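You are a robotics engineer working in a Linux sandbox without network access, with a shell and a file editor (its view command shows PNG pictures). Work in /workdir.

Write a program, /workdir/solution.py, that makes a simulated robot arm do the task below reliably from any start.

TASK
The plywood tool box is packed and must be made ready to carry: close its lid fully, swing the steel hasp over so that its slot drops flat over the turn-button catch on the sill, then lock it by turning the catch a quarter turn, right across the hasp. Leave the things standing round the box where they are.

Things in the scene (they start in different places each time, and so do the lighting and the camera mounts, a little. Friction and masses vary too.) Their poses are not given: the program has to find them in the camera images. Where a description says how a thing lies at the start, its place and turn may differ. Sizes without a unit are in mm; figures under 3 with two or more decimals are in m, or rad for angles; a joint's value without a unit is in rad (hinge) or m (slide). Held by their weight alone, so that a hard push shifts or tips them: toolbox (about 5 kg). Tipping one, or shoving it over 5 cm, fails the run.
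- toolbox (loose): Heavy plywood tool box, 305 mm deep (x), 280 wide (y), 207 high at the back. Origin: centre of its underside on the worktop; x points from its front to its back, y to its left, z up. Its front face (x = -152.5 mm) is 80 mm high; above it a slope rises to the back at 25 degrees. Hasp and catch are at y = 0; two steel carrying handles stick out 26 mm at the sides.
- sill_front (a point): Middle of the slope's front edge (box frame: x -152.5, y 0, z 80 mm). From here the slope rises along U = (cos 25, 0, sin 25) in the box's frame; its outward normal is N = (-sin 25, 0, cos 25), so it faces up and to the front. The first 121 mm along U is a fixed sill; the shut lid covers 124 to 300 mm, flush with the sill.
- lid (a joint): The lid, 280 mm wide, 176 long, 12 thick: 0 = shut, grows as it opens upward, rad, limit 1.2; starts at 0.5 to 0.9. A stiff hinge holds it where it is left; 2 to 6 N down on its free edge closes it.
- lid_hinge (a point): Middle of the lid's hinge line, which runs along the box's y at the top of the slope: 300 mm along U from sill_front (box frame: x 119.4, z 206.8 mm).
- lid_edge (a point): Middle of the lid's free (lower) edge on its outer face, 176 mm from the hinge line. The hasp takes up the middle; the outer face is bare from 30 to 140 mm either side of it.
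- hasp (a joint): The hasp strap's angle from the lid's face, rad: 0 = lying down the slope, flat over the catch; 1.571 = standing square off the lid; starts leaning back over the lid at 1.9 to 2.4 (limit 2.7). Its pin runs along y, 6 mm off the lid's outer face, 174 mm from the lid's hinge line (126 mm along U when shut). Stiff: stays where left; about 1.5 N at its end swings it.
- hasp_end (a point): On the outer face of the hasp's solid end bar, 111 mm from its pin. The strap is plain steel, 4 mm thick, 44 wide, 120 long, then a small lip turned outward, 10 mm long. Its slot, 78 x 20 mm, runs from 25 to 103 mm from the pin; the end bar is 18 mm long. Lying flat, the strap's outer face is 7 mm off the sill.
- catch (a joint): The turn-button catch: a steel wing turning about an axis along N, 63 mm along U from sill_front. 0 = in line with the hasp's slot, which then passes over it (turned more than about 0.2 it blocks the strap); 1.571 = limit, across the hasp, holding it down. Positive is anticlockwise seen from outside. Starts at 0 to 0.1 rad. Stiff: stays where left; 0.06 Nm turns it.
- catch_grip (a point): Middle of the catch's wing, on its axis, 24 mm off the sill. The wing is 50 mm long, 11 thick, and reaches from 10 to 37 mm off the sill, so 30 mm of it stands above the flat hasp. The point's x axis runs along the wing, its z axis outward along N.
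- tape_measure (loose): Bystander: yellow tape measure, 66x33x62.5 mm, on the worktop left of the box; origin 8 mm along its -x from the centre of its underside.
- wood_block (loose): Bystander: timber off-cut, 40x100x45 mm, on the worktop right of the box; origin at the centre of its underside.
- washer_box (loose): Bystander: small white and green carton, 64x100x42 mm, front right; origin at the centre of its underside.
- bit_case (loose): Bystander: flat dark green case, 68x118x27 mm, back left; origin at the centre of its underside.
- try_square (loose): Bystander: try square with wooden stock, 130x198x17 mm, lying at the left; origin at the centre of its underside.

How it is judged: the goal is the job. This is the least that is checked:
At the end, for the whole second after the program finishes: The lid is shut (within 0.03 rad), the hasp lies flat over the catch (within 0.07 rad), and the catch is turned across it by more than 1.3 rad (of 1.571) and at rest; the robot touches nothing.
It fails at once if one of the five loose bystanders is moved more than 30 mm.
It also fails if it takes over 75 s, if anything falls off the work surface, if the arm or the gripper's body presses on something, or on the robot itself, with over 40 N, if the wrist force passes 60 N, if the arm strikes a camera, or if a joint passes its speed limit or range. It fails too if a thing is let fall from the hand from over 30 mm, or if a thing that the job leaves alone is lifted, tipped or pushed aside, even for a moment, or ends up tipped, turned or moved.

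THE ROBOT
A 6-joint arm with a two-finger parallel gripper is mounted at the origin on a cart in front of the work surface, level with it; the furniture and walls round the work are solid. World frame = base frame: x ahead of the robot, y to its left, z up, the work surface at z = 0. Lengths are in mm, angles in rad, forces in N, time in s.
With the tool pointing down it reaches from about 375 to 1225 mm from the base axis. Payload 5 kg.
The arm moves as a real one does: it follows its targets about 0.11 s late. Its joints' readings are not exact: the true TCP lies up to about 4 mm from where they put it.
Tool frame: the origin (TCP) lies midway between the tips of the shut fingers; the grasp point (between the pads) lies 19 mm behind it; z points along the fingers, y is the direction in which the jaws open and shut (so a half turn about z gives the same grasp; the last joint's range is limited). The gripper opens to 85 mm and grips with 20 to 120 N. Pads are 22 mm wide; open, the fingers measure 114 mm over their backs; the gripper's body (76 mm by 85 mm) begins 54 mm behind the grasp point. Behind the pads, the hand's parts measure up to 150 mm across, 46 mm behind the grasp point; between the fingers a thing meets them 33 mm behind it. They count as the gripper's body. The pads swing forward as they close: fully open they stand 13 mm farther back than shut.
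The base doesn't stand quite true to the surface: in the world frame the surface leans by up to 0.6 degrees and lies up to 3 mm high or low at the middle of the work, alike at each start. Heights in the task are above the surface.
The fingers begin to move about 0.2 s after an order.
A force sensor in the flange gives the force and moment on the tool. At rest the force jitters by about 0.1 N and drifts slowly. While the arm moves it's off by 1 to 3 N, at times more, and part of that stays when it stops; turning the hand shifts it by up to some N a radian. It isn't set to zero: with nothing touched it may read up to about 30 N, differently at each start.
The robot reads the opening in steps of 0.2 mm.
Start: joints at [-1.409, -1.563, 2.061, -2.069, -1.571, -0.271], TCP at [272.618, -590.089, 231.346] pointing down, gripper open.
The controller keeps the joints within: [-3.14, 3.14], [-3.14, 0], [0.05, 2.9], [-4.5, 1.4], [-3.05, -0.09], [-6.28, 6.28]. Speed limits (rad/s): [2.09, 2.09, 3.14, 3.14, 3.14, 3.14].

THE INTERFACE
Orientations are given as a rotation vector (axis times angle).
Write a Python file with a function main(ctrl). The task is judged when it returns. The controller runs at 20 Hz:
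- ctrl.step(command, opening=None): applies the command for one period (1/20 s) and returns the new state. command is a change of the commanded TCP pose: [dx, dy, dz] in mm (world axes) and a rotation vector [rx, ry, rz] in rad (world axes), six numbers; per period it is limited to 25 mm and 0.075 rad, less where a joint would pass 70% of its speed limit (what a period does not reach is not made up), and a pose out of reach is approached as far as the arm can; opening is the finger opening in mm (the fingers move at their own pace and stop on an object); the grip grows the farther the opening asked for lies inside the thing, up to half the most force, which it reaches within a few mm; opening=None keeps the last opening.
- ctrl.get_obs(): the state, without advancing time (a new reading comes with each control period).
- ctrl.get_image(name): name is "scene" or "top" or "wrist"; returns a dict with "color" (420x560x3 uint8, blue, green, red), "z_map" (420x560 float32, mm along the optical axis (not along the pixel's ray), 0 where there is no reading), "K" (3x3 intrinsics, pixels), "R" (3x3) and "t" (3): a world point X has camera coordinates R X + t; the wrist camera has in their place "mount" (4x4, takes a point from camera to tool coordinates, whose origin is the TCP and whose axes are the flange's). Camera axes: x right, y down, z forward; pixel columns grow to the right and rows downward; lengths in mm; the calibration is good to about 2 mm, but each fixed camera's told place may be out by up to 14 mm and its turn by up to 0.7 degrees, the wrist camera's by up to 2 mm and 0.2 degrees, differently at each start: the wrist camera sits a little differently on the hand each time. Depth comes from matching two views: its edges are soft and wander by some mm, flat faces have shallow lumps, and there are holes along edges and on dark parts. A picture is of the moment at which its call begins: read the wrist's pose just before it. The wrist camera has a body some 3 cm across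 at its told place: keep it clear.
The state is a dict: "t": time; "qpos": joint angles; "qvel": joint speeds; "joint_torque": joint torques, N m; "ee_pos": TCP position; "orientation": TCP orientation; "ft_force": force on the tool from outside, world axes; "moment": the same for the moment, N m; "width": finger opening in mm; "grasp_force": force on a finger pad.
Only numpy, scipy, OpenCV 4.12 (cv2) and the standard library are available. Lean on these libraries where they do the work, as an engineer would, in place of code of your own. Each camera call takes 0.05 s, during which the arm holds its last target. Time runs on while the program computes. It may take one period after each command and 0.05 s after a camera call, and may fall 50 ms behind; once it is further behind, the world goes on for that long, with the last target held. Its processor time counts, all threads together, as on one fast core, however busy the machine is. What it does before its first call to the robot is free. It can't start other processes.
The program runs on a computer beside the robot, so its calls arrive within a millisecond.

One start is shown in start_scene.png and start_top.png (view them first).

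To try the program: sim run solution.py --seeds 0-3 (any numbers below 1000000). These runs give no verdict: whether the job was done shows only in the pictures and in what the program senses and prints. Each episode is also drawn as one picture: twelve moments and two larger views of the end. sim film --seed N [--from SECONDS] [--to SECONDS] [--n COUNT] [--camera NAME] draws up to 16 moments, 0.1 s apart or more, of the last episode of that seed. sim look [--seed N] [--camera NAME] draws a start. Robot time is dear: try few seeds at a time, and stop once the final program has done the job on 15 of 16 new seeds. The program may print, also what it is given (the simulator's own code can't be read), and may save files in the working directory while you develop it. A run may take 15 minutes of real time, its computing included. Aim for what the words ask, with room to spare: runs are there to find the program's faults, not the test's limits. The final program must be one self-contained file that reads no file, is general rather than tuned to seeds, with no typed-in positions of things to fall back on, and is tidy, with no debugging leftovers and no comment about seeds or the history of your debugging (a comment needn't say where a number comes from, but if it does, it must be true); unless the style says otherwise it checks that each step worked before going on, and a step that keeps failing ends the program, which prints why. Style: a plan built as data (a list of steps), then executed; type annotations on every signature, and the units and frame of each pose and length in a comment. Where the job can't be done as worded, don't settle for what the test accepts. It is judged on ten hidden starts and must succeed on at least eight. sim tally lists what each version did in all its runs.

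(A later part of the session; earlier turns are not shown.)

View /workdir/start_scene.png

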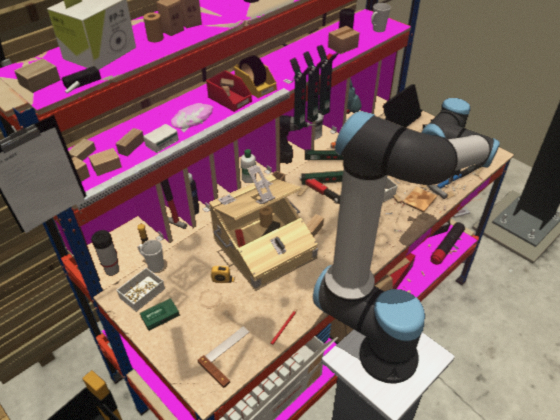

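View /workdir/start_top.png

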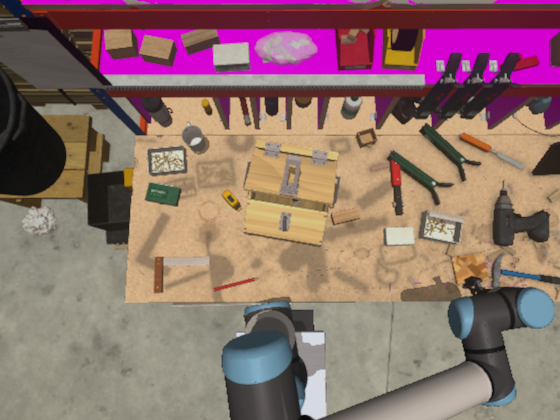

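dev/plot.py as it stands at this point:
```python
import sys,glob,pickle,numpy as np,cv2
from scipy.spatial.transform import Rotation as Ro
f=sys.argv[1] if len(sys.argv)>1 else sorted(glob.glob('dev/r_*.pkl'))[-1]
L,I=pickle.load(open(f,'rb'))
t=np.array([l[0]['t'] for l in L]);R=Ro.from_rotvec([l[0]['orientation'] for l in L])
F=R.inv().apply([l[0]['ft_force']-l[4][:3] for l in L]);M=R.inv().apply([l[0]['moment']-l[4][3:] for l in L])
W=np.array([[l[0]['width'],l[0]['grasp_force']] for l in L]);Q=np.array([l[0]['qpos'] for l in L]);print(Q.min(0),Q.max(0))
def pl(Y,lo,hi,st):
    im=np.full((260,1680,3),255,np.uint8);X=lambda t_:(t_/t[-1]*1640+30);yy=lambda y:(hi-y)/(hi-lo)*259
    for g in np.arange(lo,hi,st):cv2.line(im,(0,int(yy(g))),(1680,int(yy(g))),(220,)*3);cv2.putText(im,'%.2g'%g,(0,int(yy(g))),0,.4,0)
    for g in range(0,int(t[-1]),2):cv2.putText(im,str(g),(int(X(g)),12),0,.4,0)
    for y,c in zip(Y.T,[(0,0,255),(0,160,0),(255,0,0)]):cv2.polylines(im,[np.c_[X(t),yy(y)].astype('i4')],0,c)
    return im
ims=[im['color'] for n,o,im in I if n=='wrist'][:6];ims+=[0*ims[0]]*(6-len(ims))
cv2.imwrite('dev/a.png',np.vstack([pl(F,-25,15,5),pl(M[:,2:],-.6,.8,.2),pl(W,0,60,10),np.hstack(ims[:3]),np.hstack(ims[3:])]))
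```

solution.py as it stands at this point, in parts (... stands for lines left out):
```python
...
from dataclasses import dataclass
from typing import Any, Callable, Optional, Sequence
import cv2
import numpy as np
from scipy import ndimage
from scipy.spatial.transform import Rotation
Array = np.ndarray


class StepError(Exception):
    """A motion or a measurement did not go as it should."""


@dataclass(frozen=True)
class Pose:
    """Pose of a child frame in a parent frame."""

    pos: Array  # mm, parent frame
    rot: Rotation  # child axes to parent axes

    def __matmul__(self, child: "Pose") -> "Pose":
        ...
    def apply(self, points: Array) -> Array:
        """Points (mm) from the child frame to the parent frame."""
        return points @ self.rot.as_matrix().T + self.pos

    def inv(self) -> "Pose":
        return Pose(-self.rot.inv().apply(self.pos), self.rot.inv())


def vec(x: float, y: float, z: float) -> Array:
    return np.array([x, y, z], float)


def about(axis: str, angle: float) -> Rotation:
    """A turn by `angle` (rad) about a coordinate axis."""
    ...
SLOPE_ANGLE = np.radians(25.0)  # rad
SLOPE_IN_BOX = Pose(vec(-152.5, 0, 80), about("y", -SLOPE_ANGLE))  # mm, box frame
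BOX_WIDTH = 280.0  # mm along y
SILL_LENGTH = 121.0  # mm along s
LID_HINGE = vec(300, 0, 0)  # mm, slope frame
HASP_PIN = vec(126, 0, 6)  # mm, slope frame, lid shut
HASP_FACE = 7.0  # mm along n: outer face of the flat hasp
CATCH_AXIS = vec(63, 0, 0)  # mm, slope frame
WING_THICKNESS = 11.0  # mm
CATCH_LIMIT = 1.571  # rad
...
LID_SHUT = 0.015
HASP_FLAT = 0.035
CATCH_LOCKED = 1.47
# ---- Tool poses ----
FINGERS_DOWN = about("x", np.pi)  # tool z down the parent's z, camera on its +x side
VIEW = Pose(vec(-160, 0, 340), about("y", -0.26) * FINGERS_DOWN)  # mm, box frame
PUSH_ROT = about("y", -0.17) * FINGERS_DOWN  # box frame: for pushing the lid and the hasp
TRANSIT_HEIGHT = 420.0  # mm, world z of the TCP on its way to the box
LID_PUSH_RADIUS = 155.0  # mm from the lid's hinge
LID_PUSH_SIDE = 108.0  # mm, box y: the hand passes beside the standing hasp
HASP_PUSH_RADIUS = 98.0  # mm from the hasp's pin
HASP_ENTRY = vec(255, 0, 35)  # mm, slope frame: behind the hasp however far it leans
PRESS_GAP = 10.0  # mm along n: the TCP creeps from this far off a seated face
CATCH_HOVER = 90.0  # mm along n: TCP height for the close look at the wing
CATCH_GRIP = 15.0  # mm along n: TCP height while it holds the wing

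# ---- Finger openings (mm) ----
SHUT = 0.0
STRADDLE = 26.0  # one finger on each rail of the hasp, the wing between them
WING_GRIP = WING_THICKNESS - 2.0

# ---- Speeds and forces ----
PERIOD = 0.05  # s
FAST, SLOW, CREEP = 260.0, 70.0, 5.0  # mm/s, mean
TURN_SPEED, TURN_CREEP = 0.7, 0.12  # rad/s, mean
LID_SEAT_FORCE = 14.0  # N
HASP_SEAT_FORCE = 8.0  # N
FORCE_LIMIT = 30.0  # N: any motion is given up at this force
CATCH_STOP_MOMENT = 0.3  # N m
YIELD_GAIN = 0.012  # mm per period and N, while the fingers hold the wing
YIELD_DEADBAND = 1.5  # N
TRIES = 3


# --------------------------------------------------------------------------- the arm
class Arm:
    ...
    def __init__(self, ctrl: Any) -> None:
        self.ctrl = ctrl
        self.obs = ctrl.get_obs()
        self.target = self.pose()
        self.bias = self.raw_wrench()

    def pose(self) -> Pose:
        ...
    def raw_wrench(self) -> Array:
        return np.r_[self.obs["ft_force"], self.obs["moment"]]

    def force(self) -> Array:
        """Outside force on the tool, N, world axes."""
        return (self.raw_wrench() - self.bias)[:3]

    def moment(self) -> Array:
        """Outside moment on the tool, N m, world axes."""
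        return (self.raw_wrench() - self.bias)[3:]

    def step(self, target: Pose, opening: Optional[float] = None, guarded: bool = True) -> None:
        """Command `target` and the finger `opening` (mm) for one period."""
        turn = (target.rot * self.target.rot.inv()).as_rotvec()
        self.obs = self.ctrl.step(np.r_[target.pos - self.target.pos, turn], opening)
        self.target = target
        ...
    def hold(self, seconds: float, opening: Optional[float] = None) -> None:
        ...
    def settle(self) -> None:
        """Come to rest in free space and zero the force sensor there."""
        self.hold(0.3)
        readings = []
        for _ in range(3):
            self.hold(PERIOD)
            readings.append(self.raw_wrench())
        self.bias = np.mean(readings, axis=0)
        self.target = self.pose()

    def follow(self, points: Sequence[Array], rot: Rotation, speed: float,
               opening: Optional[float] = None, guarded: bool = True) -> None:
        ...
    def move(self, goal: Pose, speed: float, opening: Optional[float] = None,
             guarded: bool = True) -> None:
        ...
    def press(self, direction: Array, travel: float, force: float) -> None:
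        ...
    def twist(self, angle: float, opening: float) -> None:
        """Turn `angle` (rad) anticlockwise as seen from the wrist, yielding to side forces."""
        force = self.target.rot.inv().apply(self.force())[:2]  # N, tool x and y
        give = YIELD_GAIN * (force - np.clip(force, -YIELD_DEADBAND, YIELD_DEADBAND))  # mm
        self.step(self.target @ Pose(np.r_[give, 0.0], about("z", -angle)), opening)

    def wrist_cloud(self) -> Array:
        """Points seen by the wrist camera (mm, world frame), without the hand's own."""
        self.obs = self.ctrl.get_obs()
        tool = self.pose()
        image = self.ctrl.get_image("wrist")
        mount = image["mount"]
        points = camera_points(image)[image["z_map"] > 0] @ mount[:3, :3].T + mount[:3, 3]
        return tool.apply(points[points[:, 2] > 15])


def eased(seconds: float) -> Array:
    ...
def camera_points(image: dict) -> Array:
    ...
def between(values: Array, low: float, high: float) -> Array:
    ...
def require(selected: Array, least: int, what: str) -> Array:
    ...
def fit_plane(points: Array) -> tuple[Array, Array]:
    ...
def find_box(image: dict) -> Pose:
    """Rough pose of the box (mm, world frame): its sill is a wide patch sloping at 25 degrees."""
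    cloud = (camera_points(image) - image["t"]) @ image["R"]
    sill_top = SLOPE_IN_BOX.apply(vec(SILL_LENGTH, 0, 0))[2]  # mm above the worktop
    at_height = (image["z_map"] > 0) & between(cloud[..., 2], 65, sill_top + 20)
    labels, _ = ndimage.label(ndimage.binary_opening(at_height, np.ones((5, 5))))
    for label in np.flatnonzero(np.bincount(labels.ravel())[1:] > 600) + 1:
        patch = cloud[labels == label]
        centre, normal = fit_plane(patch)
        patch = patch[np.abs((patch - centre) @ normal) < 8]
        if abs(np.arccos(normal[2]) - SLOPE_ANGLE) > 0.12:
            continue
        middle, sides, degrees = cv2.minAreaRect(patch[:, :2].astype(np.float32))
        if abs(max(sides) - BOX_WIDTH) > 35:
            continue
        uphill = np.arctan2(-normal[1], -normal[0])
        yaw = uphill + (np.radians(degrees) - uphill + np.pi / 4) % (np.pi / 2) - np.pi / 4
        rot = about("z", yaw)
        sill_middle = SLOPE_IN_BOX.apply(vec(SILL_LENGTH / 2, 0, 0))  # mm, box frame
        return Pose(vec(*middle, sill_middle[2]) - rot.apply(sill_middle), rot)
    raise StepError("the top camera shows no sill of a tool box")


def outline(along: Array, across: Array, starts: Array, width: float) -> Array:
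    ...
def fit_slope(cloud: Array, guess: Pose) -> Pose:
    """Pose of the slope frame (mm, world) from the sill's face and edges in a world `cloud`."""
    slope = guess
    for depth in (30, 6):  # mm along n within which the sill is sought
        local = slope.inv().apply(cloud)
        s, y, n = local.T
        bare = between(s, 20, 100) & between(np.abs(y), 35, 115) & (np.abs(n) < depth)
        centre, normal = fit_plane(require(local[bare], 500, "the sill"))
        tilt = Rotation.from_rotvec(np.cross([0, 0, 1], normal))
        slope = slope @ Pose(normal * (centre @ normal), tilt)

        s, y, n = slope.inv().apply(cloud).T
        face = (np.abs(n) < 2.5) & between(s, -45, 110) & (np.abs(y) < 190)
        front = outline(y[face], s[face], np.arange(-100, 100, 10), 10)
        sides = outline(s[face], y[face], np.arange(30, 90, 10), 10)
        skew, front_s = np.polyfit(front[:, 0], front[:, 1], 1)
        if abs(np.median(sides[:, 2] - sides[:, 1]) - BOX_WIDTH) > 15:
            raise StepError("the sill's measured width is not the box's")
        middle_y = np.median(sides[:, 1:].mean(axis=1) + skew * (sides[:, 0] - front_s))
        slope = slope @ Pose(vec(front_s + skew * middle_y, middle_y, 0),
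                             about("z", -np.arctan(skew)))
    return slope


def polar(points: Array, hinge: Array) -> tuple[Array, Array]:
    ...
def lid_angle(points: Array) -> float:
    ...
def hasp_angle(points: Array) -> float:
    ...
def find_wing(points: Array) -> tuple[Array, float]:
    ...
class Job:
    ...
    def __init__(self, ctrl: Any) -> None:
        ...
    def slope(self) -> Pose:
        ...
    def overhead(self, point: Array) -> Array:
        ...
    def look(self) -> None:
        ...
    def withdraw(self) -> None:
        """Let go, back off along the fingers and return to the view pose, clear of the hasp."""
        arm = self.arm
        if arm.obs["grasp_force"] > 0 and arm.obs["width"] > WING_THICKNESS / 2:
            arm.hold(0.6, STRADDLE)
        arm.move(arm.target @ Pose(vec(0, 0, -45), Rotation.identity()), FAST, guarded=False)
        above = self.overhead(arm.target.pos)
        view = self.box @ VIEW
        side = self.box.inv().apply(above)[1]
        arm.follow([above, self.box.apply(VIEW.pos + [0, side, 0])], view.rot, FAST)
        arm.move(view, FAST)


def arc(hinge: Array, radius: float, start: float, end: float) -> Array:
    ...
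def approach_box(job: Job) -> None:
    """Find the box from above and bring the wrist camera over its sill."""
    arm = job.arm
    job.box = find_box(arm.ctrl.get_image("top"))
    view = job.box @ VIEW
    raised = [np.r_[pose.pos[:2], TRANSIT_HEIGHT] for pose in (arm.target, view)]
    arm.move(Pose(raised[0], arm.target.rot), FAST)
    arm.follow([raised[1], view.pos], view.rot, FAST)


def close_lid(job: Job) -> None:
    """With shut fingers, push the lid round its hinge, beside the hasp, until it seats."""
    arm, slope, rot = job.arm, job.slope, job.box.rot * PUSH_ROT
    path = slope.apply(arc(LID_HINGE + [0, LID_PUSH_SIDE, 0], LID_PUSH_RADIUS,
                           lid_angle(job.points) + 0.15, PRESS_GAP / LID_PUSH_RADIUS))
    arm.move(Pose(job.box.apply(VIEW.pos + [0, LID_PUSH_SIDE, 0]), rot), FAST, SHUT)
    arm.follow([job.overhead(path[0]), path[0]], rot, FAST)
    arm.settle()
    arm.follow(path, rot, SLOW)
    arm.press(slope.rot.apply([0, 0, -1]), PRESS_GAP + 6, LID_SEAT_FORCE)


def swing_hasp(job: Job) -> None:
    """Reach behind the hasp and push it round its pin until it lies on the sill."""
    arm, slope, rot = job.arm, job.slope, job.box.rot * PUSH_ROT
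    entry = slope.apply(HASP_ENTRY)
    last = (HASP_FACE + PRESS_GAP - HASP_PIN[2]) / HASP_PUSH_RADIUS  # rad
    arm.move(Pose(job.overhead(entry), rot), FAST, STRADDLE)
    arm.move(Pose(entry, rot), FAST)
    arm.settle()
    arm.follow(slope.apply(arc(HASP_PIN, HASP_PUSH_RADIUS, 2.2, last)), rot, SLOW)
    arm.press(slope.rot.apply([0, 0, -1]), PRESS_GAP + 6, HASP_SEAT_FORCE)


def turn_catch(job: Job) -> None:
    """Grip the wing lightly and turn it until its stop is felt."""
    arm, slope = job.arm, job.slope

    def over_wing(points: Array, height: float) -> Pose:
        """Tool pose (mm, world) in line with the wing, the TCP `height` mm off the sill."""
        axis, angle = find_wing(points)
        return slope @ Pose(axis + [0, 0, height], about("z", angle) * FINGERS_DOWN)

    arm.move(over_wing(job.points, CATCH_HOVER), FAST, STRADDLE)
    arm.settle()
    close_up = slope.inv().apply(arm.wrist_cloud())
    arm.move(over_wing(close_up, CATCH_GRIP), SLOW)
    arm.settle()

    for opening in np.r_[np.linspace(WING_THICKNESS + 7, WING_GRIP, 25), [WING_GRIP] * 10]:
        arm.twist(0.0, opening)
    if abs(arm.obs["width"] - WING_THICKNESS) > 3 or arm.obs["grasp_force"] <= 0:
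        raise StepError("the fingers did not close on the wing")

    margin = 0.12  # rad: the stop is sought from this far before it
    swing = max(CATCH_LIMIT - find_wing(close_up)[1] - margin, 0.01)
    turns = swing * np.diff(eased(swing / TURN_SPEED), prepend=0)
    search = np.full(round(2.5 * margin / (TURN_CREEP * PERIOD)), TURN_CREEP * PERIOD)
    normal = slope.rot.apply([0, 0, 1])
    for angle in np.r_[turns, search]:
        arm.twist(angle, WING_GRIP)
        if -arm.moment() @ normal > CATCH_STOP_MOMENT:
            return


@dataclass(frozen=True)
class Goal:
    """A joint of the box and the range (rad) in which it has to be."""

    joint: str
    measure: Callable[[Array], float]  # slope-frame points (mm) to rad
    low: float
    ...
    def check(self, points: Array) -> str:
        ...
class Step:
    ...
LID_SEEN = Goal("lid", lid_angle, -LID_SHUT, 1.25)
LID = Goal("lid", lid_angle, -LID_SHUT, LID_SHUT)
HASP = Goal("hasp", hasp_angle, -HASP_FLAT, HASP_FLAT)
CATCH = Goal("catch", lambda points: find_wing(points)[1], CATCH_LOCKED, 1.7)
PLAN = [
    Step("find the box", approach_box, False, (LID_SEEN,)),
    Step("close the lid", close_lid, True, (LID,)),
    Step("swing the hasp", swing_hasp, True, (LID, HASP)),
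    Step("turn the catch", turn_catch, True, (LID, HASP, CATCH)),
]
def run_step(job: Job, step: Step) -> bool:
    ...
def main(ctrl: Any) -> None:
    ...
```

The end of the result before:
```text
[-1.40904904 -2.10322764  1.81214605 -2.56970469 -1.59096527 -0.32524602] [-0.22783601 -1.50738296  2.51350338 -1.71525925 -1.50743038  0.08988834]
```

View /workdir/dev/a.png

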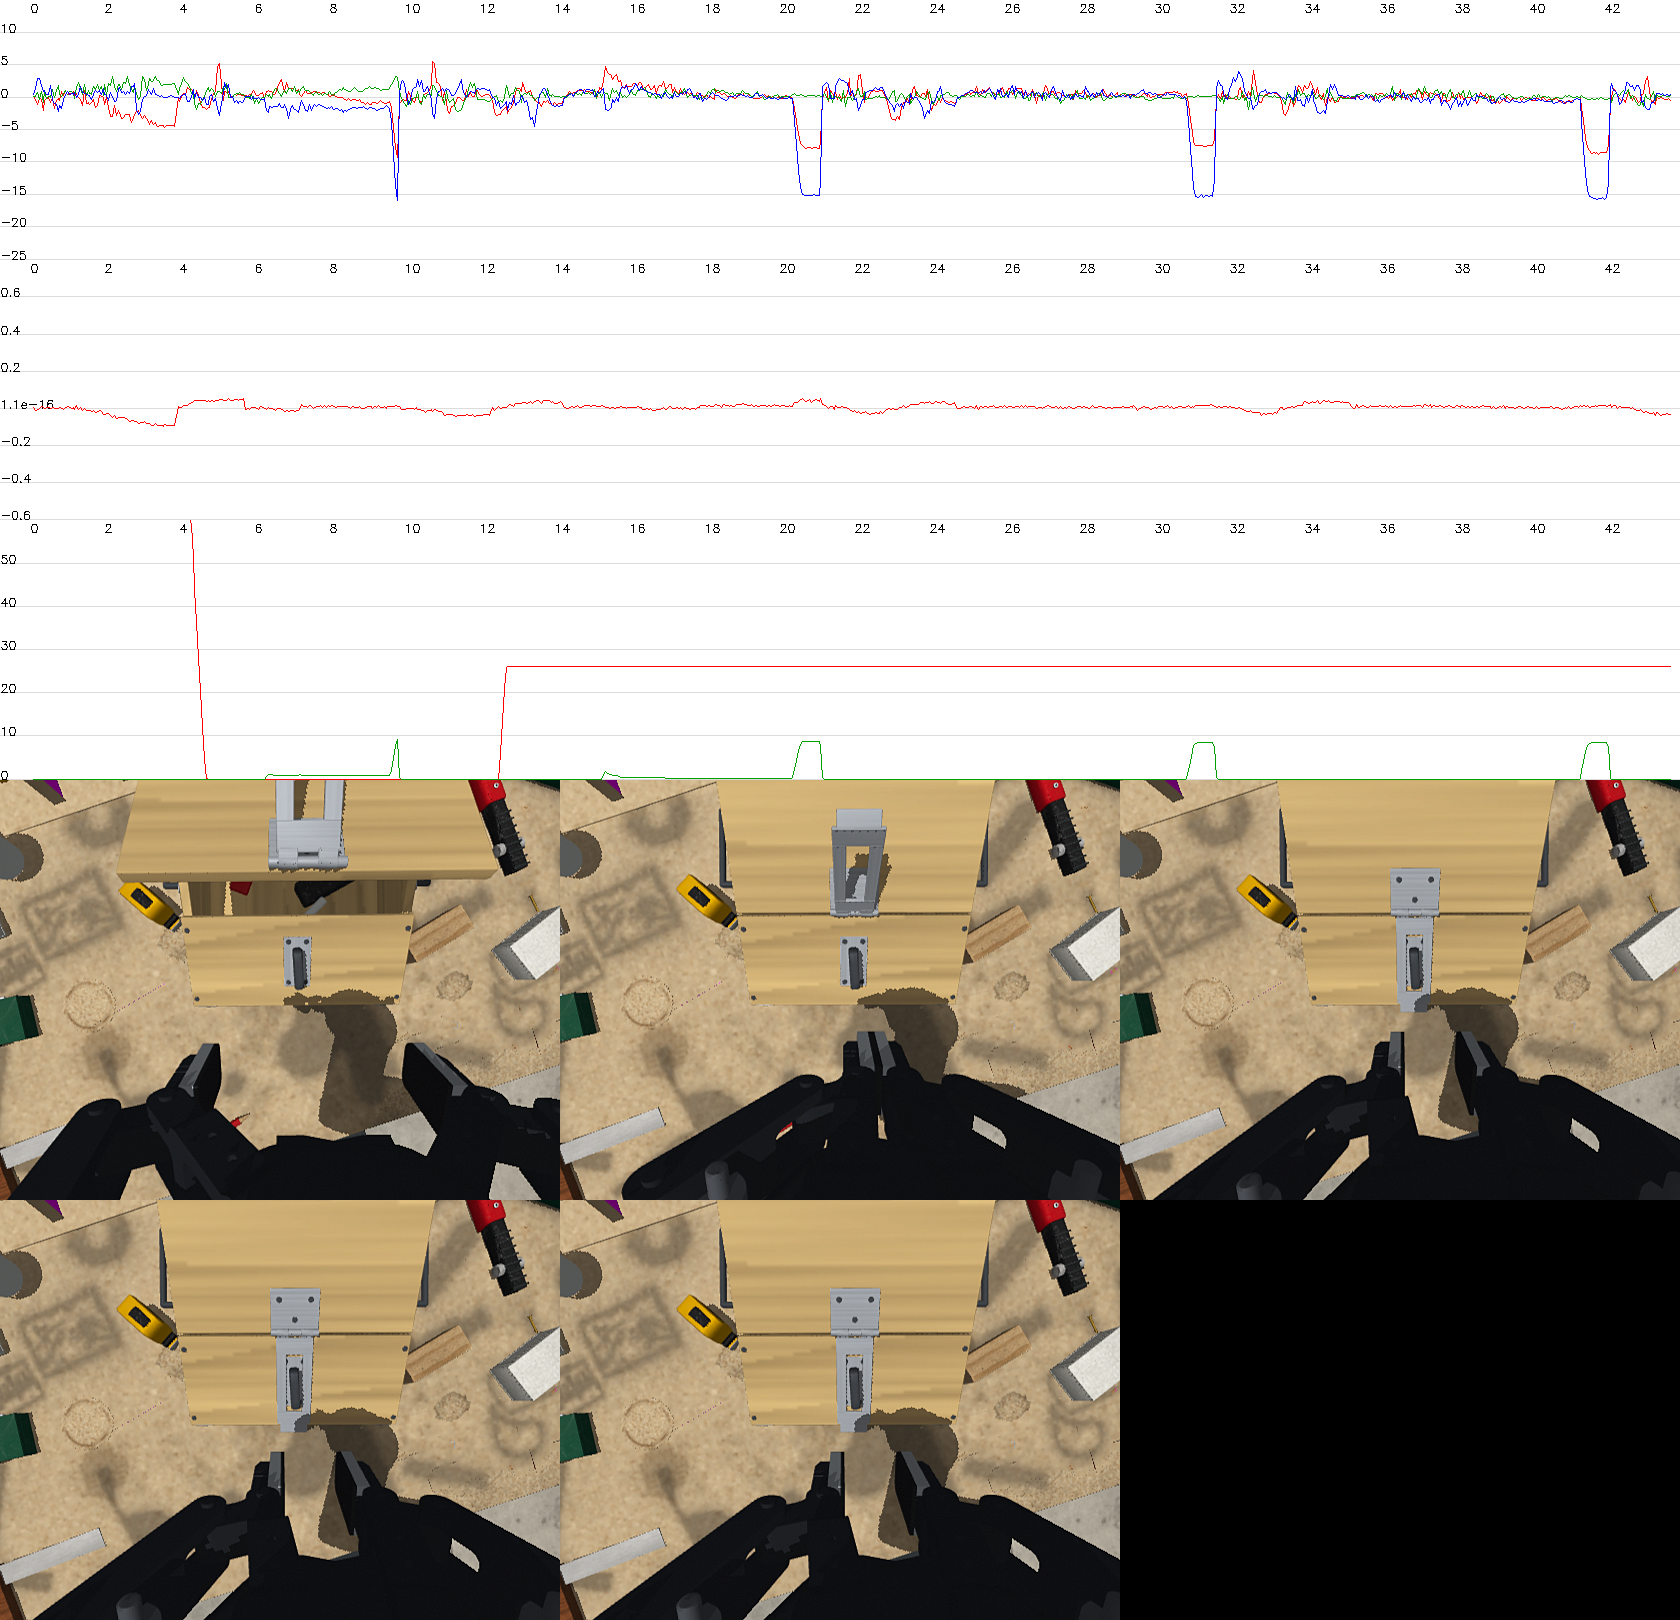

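```bash
cd /workdir; python3 - <<'E'
s=open('solution.py').read()
s=s.replace("""        front = outline(y[face], s[face], np.arange(-100, 100, 10), 10)
""","""        beside_hasp = np.r_[-110:-40:10, 40:110:10]  # mm along y
        front = outline(y[face], s[face], beside_hasp, 10)
""")
s=s.replace('''"""Let go, back off along''','''"""Back off along''').replace("""        if arm.obs["grasp_force"] > 0 and arm.obs["width"] > WING_THICKNESS / 2:
            arm.hold(0.6, STRADDLE)
""","")
a=s.index("    for opening in np.r_[np.linspace(WING");b=s.index("@dataclass(frozen=True)\nclass Goal")
s=s[:a]+'''    try:
        grip_wing(arm)
        turn_to_stop(arm, CATCH_LIMIT - find_wing(close_up)[1])
    finally:
        arm.hold(0.6, STRADDLE)


'''+s[b:]
s=s.replace('''def turn_catch(''','''def grip_wing(arm: Arm) -> None:
    """Close the fingers slowly, letting the hand centre itself on the wing."""
    for opening in np.r_[np.linspace(WING_THICKNESS + 7, WING_GRIP, 25), [WING_GRIP] * 10]:
        arm.twist(0.0, opening)
    if abs(arm.obs["width"] - WING_THICKNESS) > 3 or arm.obs["grasp_force"] < 1:
        raise StepError("the fingers did not close on the wing")


def turn_to_stop(arm: Arm, expected: float) -> None:
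    """Turn the gripped wing until its stop, `expected` rad away, is felt."""
    margin = 0.12  # rad: the stop is sought from this far before it
    swing = max(expected - margin, 0.01)
    turns = swing * np.diff(eased(swing / TURN_SPEED), prepend=0)
    search = np.full(round(2.5 * margin / (TURN_CREEP * PERIOD)), TURN_CREEP * PERIOD)
    for angle in np.r_[turns, search]:
        arm.twist(angle, WING_GRIP)
        if arm.moment() @ arm.target.rot.apply([0, 0, 1]) > CATCH_STOP_MOMENT:
            return


def turn_catch(''')
open('solution.py','w').write(s)
E
cat solution.py dev/tail.py > dev/run.py; sim run dev/run.py --seeds 1; python3 dev/plot.py
```

View /workdir/dev/a.png

```text
seed 1: ran (34.75 s, 0.05 s of it while the program computed)
  peaks (forces smoothed over 0.04 s; joint_speed as a share of its limit): {'wrist_N': 16.61, 'joint_speed': 0.43}
  printed:
      t 4.1 box [5.951e+02 8.430e+01 1.000e-01] [0.353 0.006 0.004] wing [array([62.428, -0.067,  0.   ]), np.float64(0.072)]
    find the box: lid at 0.611 rad
      t 11.9 box [5.958e+02 8.450e+01 3.000e-01] [0.356 0.006 0.003] wing [array([61.614,  0.093,  0.   ]), np.float64(0.076)]
    close the lid: lid at -0.001 rad
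      t 21.9 box [5.957e+02 8.460e+01 3.000e-01] [0.356 0.007 0.003] wing [array([61.811, -0.109,  0.   ]), np.float64(0.09)]
    swing the hasp: lid at -0.000 rad, hasp at 0.001 rad
      t 33.4 box [5.953e+02 8.440e+01 1.000e-01] [0.347 0.008 0.005] wing [array([60.037, -0.587,  0.   ]), np.float64(1.582)]
    turn the catch: lid at 0.000 rad, hasp at 0.003 rad, catch at 1.582 rad
    Done: the lid is shut, the hasp is down and the catch is turned across it.
    /workdir/dev/r_1799222596_595.pkl
seed 1 drawn, picture: /workdir/pics/film_8_1.png
1 run
[-1.40904704 -2.23608511  1.81210998 -2.72355256 -1.570803   -2.40173498] [-0.02684108 -1.56335604  2.66164097 -1.62774277 -1.24272122 -0.27099475]
```

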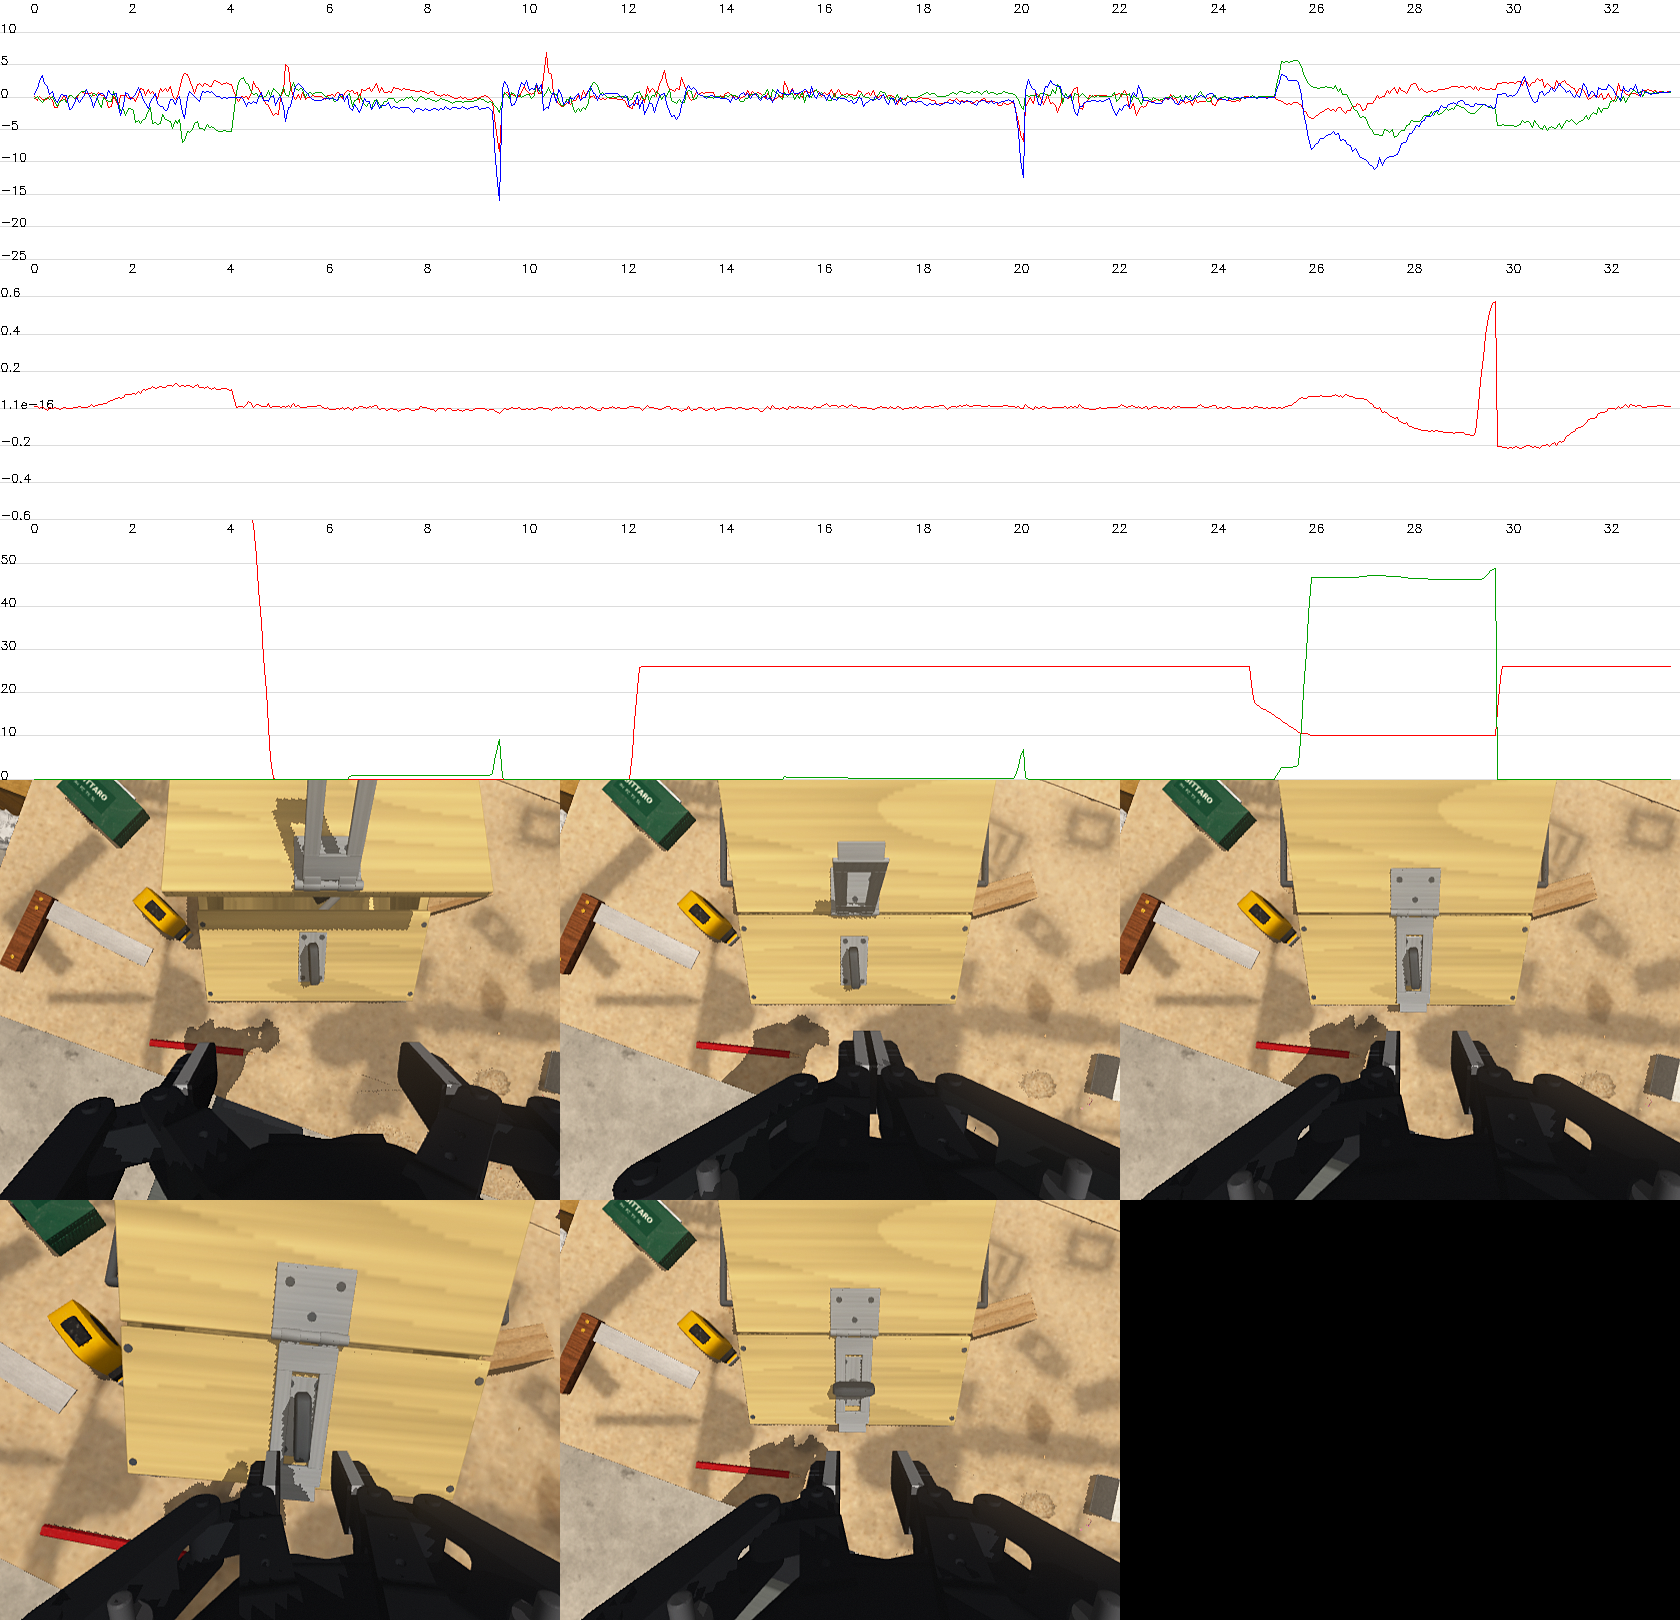

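```bash
cd /workdir; python3 - <<'E'
s=open('solution.py').read()
def rep(a,b):
    global s
    assert a in s,a
    s=s.replace(a,b)
rep("STRADDLE = 26.0","STRADDLE = 29.0")
rep("HASP_PUSH_RADIUS = 98.0","HASP_PUSH_RADIUS = 100.0")
rep("WING_GRIP = WING_THICKNESS - 2.0","WING_GRIP = WING_THICKNESS - 1.7")
rep("CATCH_HOVER = 90.0","CATCH_HOVER = 100.0")
rep("CATCH_STOP_MOMENT = 0.3  # N m\n","CATCH_STOP_MOMENT = 0.25  # N m: rise that marks the catch's stop\nMOMENT_LIMIT = 0.8  # N m: the turn is given up at this moment\n")
rep('''    def moment(self) -> Array:
        """Outside moment on the tool, N m, world axes."""
        return (self.raw_wrench() - self.bias)[3:]
''','''    def axial_moment(self) -> float:
        """Outside moment about the tool's z, N m; positive when it resists `twist`."""
        return float((self.raw_wrench() - self.bias)[3:] @ self.target.rot.apply([0, 0, 1]))
''')
rep("yielding to side forces","yielding to forces")
rep("self.force())[:2]  # N, tool x and y","self.force())  # N, tool axes")
rep("Pose(np.r_[give, 0.0], about","Pose(give, about")
a=s.index("    turns = swing *");b=s.index("def turn_catch(")
s=s[:a]+'''    for angle in swing * np.diff(eased(swing / TURN_SPEED), prepend=0):
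        arm.twist(angle, WING_GRIP)
        if arm.axial_moment() > MOMENT_LIMIT:
            raise StepError("the catch jammed before its stop")
    turning = arm.axial_moment()  # N m: friction, and the sensor's shift over the turn
    stride = TURN_CREEP * PERIOD  # rad
    for _ in range(round(2.5 * margin / stride)):
        arm.twist(stride, WING_GRIP)
        if arm.axial_moment() - turning > CATCH_STOP_MOMENT:
            return
    raise StepError("the catch's stop was not felt")


'''+s[b:]
rep('''    job.box = find_box(arm.ctrl.get_image("top"))
''','''    if job.box is None:
        job.box = find_box(arm.ctrl.get_image("top"))
''')
open('solution.py','w').write(s)
E
cat > dev/t2.py <<'E'
import sys,glob,pickle;sys.path.insert(0,'/workdir')
from solution import *
for f in sorted(glob.glob('dev/r_*.pkl')):
    L,I=pickle.load(open(f,'rb'));g=find_box(I[0][2])@SLOPE_IN_BOX;out=[]
    for n,o,im in I[2:4]:
        class C:
            get_obs=lambda s:o
            get_image=lambda s,n:im
        cl=Arm(C()).wrist_cloud();s=fit_slope(cl,g);p=s.inv().apply(cl);out.append(round(hasp_angle(p),3))
    print(f,out,(s.inv()@g).pos.round())
E
python3 dev/t2.py; cat solution.py dev/tail.py > dev/run.py; sim run dev/run.py --seeds 2-5; python3 dev/plot.py
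```

View /workdir/dev/a.png

```text
dev/r_1799222511_634.pkl [2.31, 0.0] [ 0.  4. -1.]
dev/r_1799222596_595.pkl [2.06, 0.001] [-5. 23.  1.]
seed 2: ran (35.2 s)
  peaks (forces smoothed over 0.04 s; joint_speed as a share of its limit): {'wrist_N': 16.06, 'joint_speed': 0.44}
  printed:
      t 4.0 box [ 6.329e+02 -2.770e+01  3.000e-01] [-0.248  0.008 -0.002] wing [array([60.719,  0.224,  0.   ]), np.float64(0.025)]
    find the box: lid at 0.719 rad
      t 12.1 box [ 6.331e+02 -2.750e+01  3.000e-01] [-0.245  0.008 -0.003] wing [array([60.983, -0.106,  0.   ]), np.float64(0.008)]
    close the lid: lid at 0.001 rad
      t 22.1 box [ 6.334e+02 -2.760e+01  5.000e-01] [-0.246  0.007 -0.003] wing [array([60.831,  0.577,  0.   ]), np.float64(0.006)]
    swing the hasp: lid at -0.000 rad, hasp at 0.001 rad
      t 33.9 box [ 6.33e+02 -2.77e+01  3.00e-01] [-0.252  0.007  0.   ] wing [array([5.9497e+01, 5.7000e-02, 0.0000e+00]), np.float64(1.583)]
    turn the catch: lid at 0.000 rad, hasp at 0.003 rad, catch at 1.583 rad
    Done: the lid is shut, the hasp is down and the catch is turned across it.
    /workdir/dev/r_1799222680_632.pkl
seed 3: ran (34.6 s, 0.05 s of it while the program computed)
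  peaks (forces smoothed over 0.04 s; joint_speed as a share of its limit): {'wrist_N': 17.35, 'joint_speed': 0.46}
  printed:
      t 3.6 box [575.2 -41.7   0. ] [0.155 0.009 0.004] wing [array([62.862,  0.346,  0.   ]), np.float64(0.045)]
    find the box: lid at 0.526 rad
      t 11.6 box [ 5.756e+02 -4.140e+01  2.000e-01] [0.159 0.008 0.002] wing [array([62.437,  0.327,  0.   ]), np.float64(0.053)]
    close the lid: lid at -0.001 rad
      t 21.6 box [ 5.758e+02 -4.130e+01  3.000e-01] [0.159 0.008 0.002] wing [array([61.908,  0.317,  0.   ]), np.float64(0.055)]
    swing the hasp: lid at -0.000 rad, hasp at 0.000 rad
      t 33.2 box [ 5.761e+02 -4.130e+01  5.000e-01] [0.16  0.008 0.   ] wing [array([60.091,  0.14 ,  0.   ]), np.float64(1.567)]
    turn the catch: lid at -0.001 rad, hasp at 0.004 rad, catch at 1.567 rad
    Done: the lid is shut, the hasp is down and the catch is turned across it.
    /workdir/dev/r_1799222679_575.pkl
seed 4: ran (35.1 s)
  peaks (forces smoothed over 0.04 s; joint_speed as a share of its limit): {'wrist_N': 18.13, 'joint_speed': 0.47}
  printed:
      t 4.2 box [ 6.339e+02  4.020e+01 -5.000e-01] [-0.174  0.007  0.   ] wing [array([6.2896e+01, 4.8000e-02, 0.0000e+00]), np.float64(0.098)]
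    find the box: lid at 0.727 rad
      t 12.2 box [635.5  40.2  -0. ] [-0.175  0.01   0.001] wing [array([61.045, -0.554,  0.   ]), np.float64(0.081)]
    close the lid: lid at 0.002 rad
      t 22.1 box [ 6.346e+02  3.970e+01 -3.000e-01] [-0.178  0.008  0.002] wing [array([61.909, -0.062,  0.   ]), np.float64(0.093)]
    swing the hasp: lid at 0.000 rad, hasp at -0.002 rad
      t 33.8 box [ 6.349e+02  4.010e+01 -2.000e-01] [-0.179  0.009  0.003] wing [array([59.935, -0.882,  0.   ]), np.float64(1.586)]
    turn the catch: lid at 0.001 rad, hasp at 0.001 rad, catch at 1.586 rad
    Done: the lid is shut, the hasp is down and the catch is turned across it.
    /workdir/dev/r_1799222681_633.pkl
seed 5: ran (34.45 s)
  peaks (forces smoothed over 0.04 s; joint_speed as a share of its limit): {'wrist_N': 16.06, 'joint_speed': 0.48}
  printed:
      t 4.2 box [5.982e+02 4.150e+01 5.000e-01] [-0.146  0.005  0.003] wing [array([61.609,  0.506,  0.   ]), np.float64(0.022)]
    find the box: lid at 0.507 rad
      t 11.7 box [5.983e+02 4.140e+01 5.000e-01] [-0.148  0.006  0.003] wing [array([61.16 ,  0.314,  0.   ]), np.float64(0.034)]
    close the lid: lid at 0.000 rad
      t 21.4 box [5.981e+02 4.170e+01 3.000e-01] [-0.14   0.007  0.   ] wing [array([61.153,  0.678,  0.   ]), np.float64(0.023)]
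    swing the hasp: lid at 0.001 rad, hasp at -0.002 rad
      t 33.1 box [5.985e+02 4.100e+01 5.000e-01] [-0.139  0.006  0.001] wing [array([59.582,  0.377,  0.   ]), np.float64(1.576)]
    turn the catch: lid at -0.000 rad, hasp at 0.002 rad, catch at 1.576 rad
    Done: the lid is shut, the hasp is down and the catch is turned across it.
    /workdir/dev/r_1799222681_598.pkl
seed 2 drawn, picture: /workdir/pics/film_12_2.png
seed 3 drawn, picture: /workdir/pics/film_12_3.png
seed 4 drawn, picture: /workdir/pics/film_12_4.png
seed 5 drawn, picture: /workdir/pics/film_12_5.png
4 run
[-1.40904616 -2.19173744  1.81201318 -2.92400831 -1.62017495 -1.65316308] [ 0.02677386 -1.50531306  2.60772786 -1.69031371 -1.49985966  0.19444871]
```

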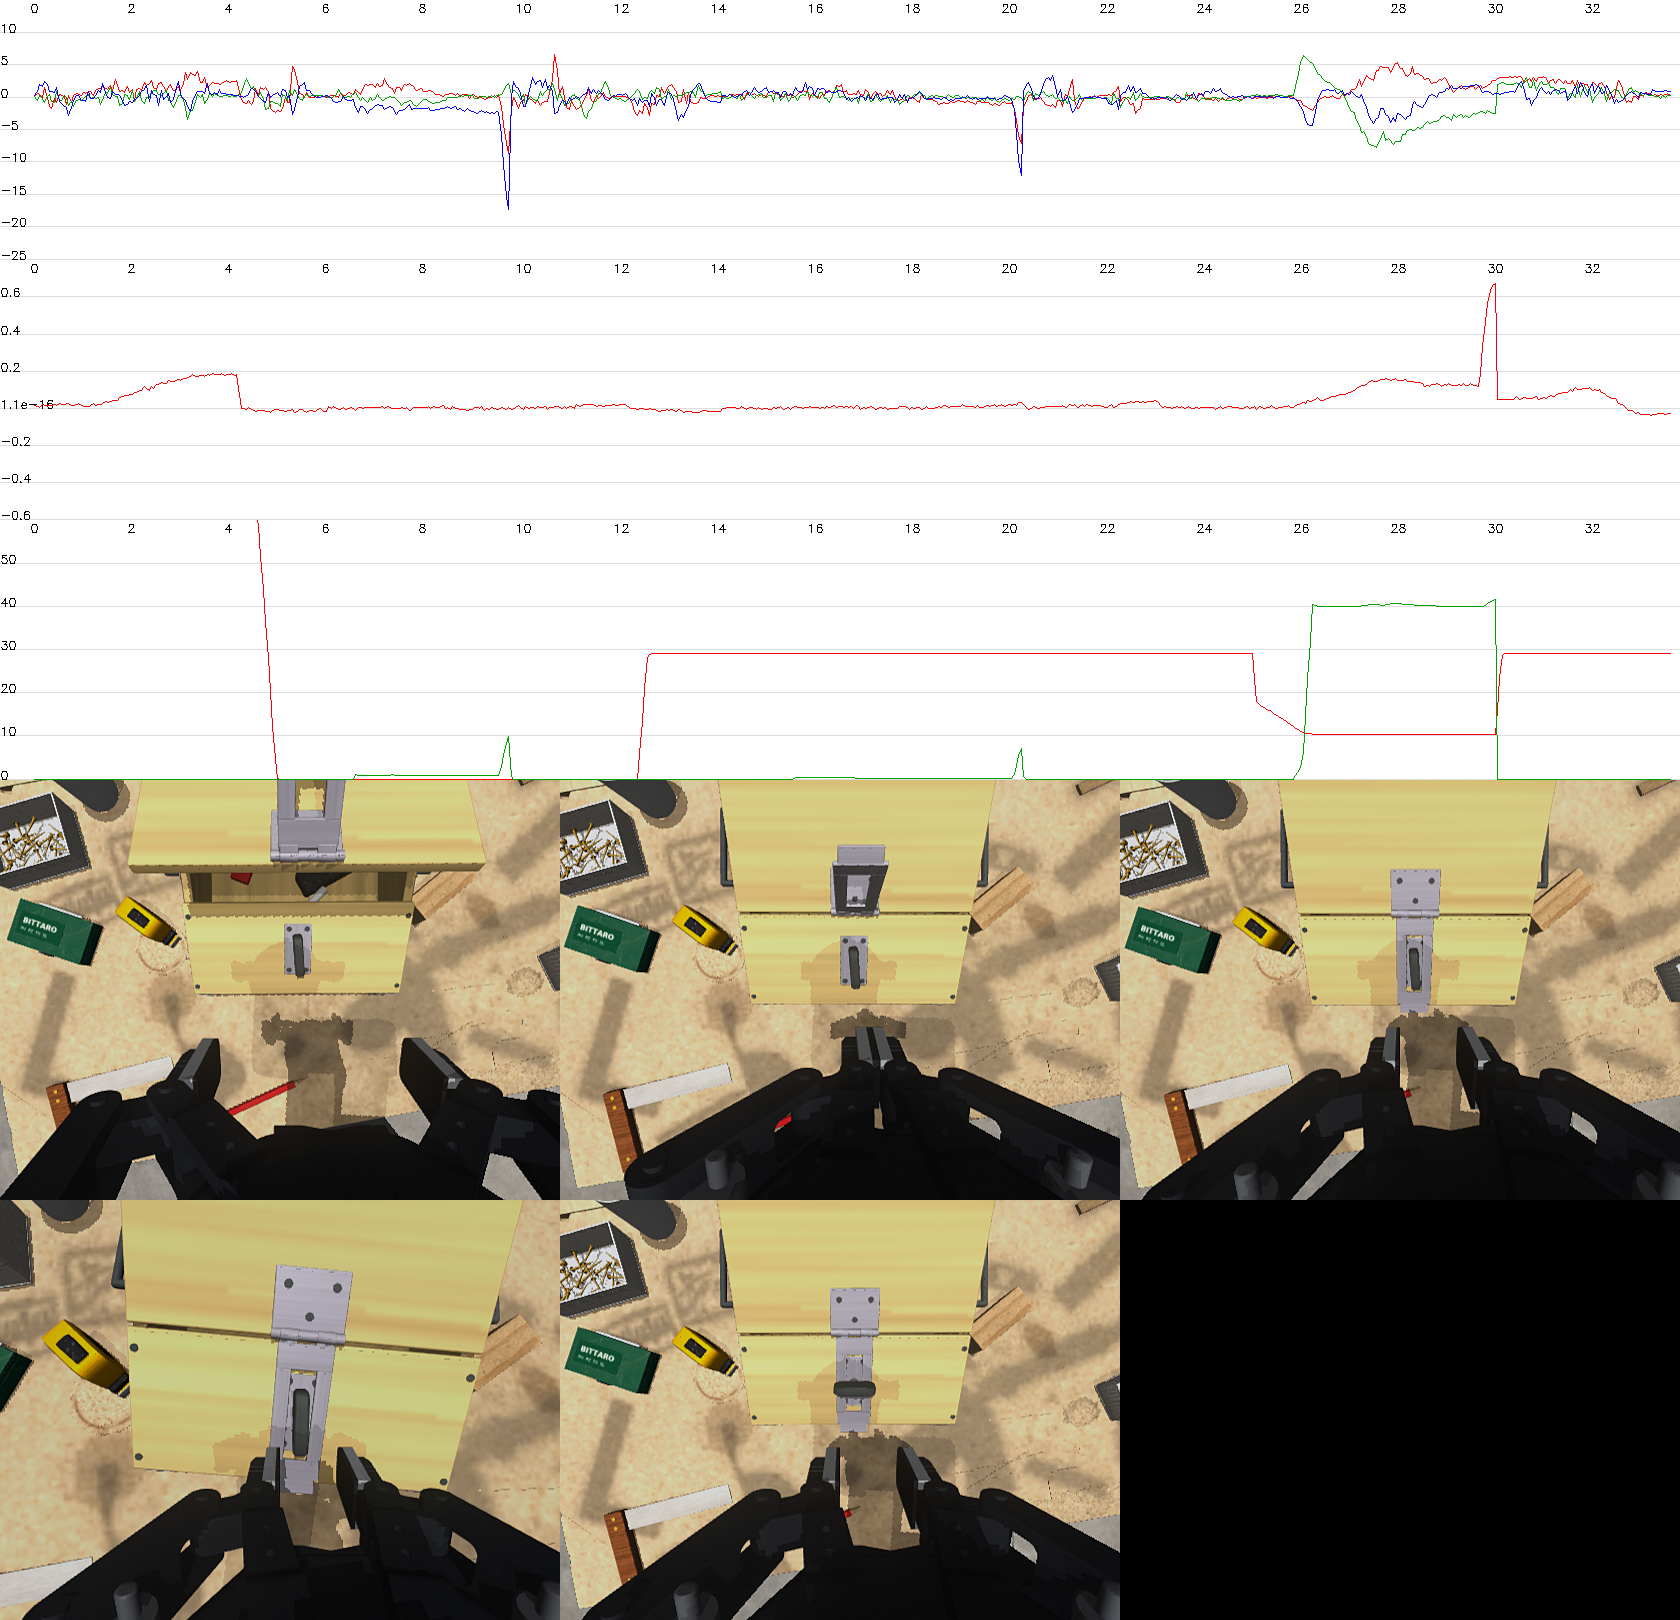

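```bash
cd /workdir; python3 - <<'E'
s=open('solution.py').read()
def rep(a,b):
    global s
    assert a in s,a
    s=s.replace(a,b)
rep("np.r_[-110:-40:10, 40:110:10]","np.r_[-95:-35:10, 35:95:10]")
rep('''        above = self.overhead(arm.target.pos)
        view = self.box @ VIEW
        side = self.box.inv().apply(above)[1]
        arm.follow([above, self.box.apply(VIEW.pos + [0, side, 0])], view.rot, FAST)
        arm.move(view, FAST)
''','''        arm.move(Pose(self.overhead(arm.target.pos), arm.target.rot), FAST)
        view = self.box @ VIEW
        side = self.box.inv().apply(arm.target.pos)[1]  # mm, box y
        arm.move(Pose(self.box.apply(VIEW.pos + [0, side, 0]), view.rot), FAST)
        arm.move(view, FAST)
''')
rep('''    raised = [np.r_[pose.pos[:2], TRANSIT_HEIGHT] for pose in (arm.target, view)]
    arm.move(Pose(raised[0], arm.target.rot), FAST)
    arm.follow([raised[1], view.pos], view.rot, FAST)
''','''    for pose in (arm.target, view):
        arm.move(Pose(vec(*pose.pos[:2], TRANSIT_HEIGHT), pose.rot), FAST)
    arm.move(view, FAST)
''')
rep('''    arm.follow([job.overhead(path[0]), path[0]], rot, FAST)
''','''    arm.move(Pose(job.overhead(path[0]), rot), FAST)
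    arm.move(Pose(path[0], rot), FAST)
''')
rep('''lid_angle(job.points) + 0.15, PRESS_GAP / LID_PUSH_RADIUS))
''','''lid_angle(job.points) + 0.15, PRESS_GAP / LID_PUSH_RADIUS))  # mm, world
''')
rep("entry = slope.apply(HASP_ENTRY)\n","entry = slope.apply(HASP_ENTRY)  # mm, world\n")
rep("close_up = slope.inv().apply(arm.wrist_cloud())\n","close_up = slope.inv().apply(arm.wrist_cloud())  # mm, slope frame\n")
rep("        self.target = self.pose()\n        self.bias = self.raw_wrench()\n","        self.target = self.pose()  # mm, world: the commanded TCP pose\n        self.bias = self.raw_wrench()  # N and N m, world axes: the reading with nothing touched\n")
rep("PRESS_GAP = 10.0  # mm along n: the TCP creeps from this far off a seated face\n","PRESS_GAP = 10.0  # mm along n: the TCP creeps from this far off a seated face\nPRESS_TRAVEL = 16.0  # mm along n: the farthest it creeps\nBACK_OFF = 45.0  # mm along the tool's z, after touching the box\n")
s=s.replace("PRESS_GAP + 6","PRESS_TRAVEL").replace("vec(0, 0, -45)","vec(0, 0, -BACK_OFF)")
rep('''        arm.move(arm.target @ Pose(vec(0, 0, -BACK_OFF), Rotation.identity()), FAST, guarded=False)
''','''        backed_off = arm.target @ Pose(vec(0, 0, -BACK_OFF), Rotation.identity())  # mm, world
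        arm.move(backed_off, FAST, guarded=False)
''')
s=s.replace("view = self.box @ VIEW\n","view = self.box @ VIEW  # mm, world\n").replace("view = job.box @ VIEW\n","view = job.box @ VIEW  # mm, world\n")
rep("def vec(x: float, y: float, z: float) -> Array:","def vec(x: float, y: float, z: float) -> Array:")
rep('''    cloud = (camera_points(image) - image["t"]) @ image["R"]
''','''    cloud = (camera_points(image) - image["t"]) @ image["R"]  # mm, world
''')
rep('''@ mount[:3, :3].T + mount[:3, 3]
        return tool.apply(points[points[:, 2] > 15])''','''@ mount[:3, :3].T + mount[:3, 3]
        return tool.apply(points[points[:, 2] > 15])  # mm, tool z: beyond the fingertips''')
open('solution.py','w').write(s)
E
cat > dev/t3.py <<'E'
import sys,glob,pickle;sys.path.insert(0,'/workdir')
from solution import *
rg=np.random.default_rng(0)
for f in sorted(glob.glob('dev/r_*.pkl')):
    L,I=pickle.load(open(f,'rb'));top=I[0][2];g=find_box(top)@SLOPE_IN_BOX;n,o,im=I[1]
    class C:
        get_obs=lambda s:o
        get_image=lambda s,n:im
    cl=Arm(C()).wrist_cloud();s0=fit_slope(cl,g);bad=0;E=[];G=[]
    for k in range(40):
        t=dict(top);c=-top['R'].T@top['t'];u=lambda:(lambda v:v/np.linalg.norm(v))(rg.normal(size=3))
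        t['R']=Rotation.from_rotvec(u()*.0122).as_matrix()@top['R'];t['t']=-t['R']@(c+14*u())
        try:
            g=find_box(t)@SLOPE_IN_BOX;G.append(np.linalg.norm(g.pos-s0.pos));s=fit_slope(cl,g);E.append([np.linalg.norm(s.pos-s0.pos),(s.rot.inv()*s0.rot).magnitude()])
        except StepError as e:bad+=1;print('  ',e,round(G[-1]) if G else 0)
    print(f,bad,np.max(G).round(),np.max(E,0).round(3))
E
python3 dev/t3.py
```

```text
dev/r_1799222511_634.pkl 0 34.0 [0.073 0.   ]
dev/r_1799222596_595.pkl 0 50.0 [0.069 0.001]
dev/r_1799222679_575.pkl 0 38.0 [0.102 0.   ]
dev/r_1799222680_632.pkl 0 36.0 [0.05 0.  ]
dev/r_1799222681_598.pkl 0 34.0 [0.115 0.   ]
dev/r_1799222681_633.pkl 0 42.0 [0.049 0.   ]
```

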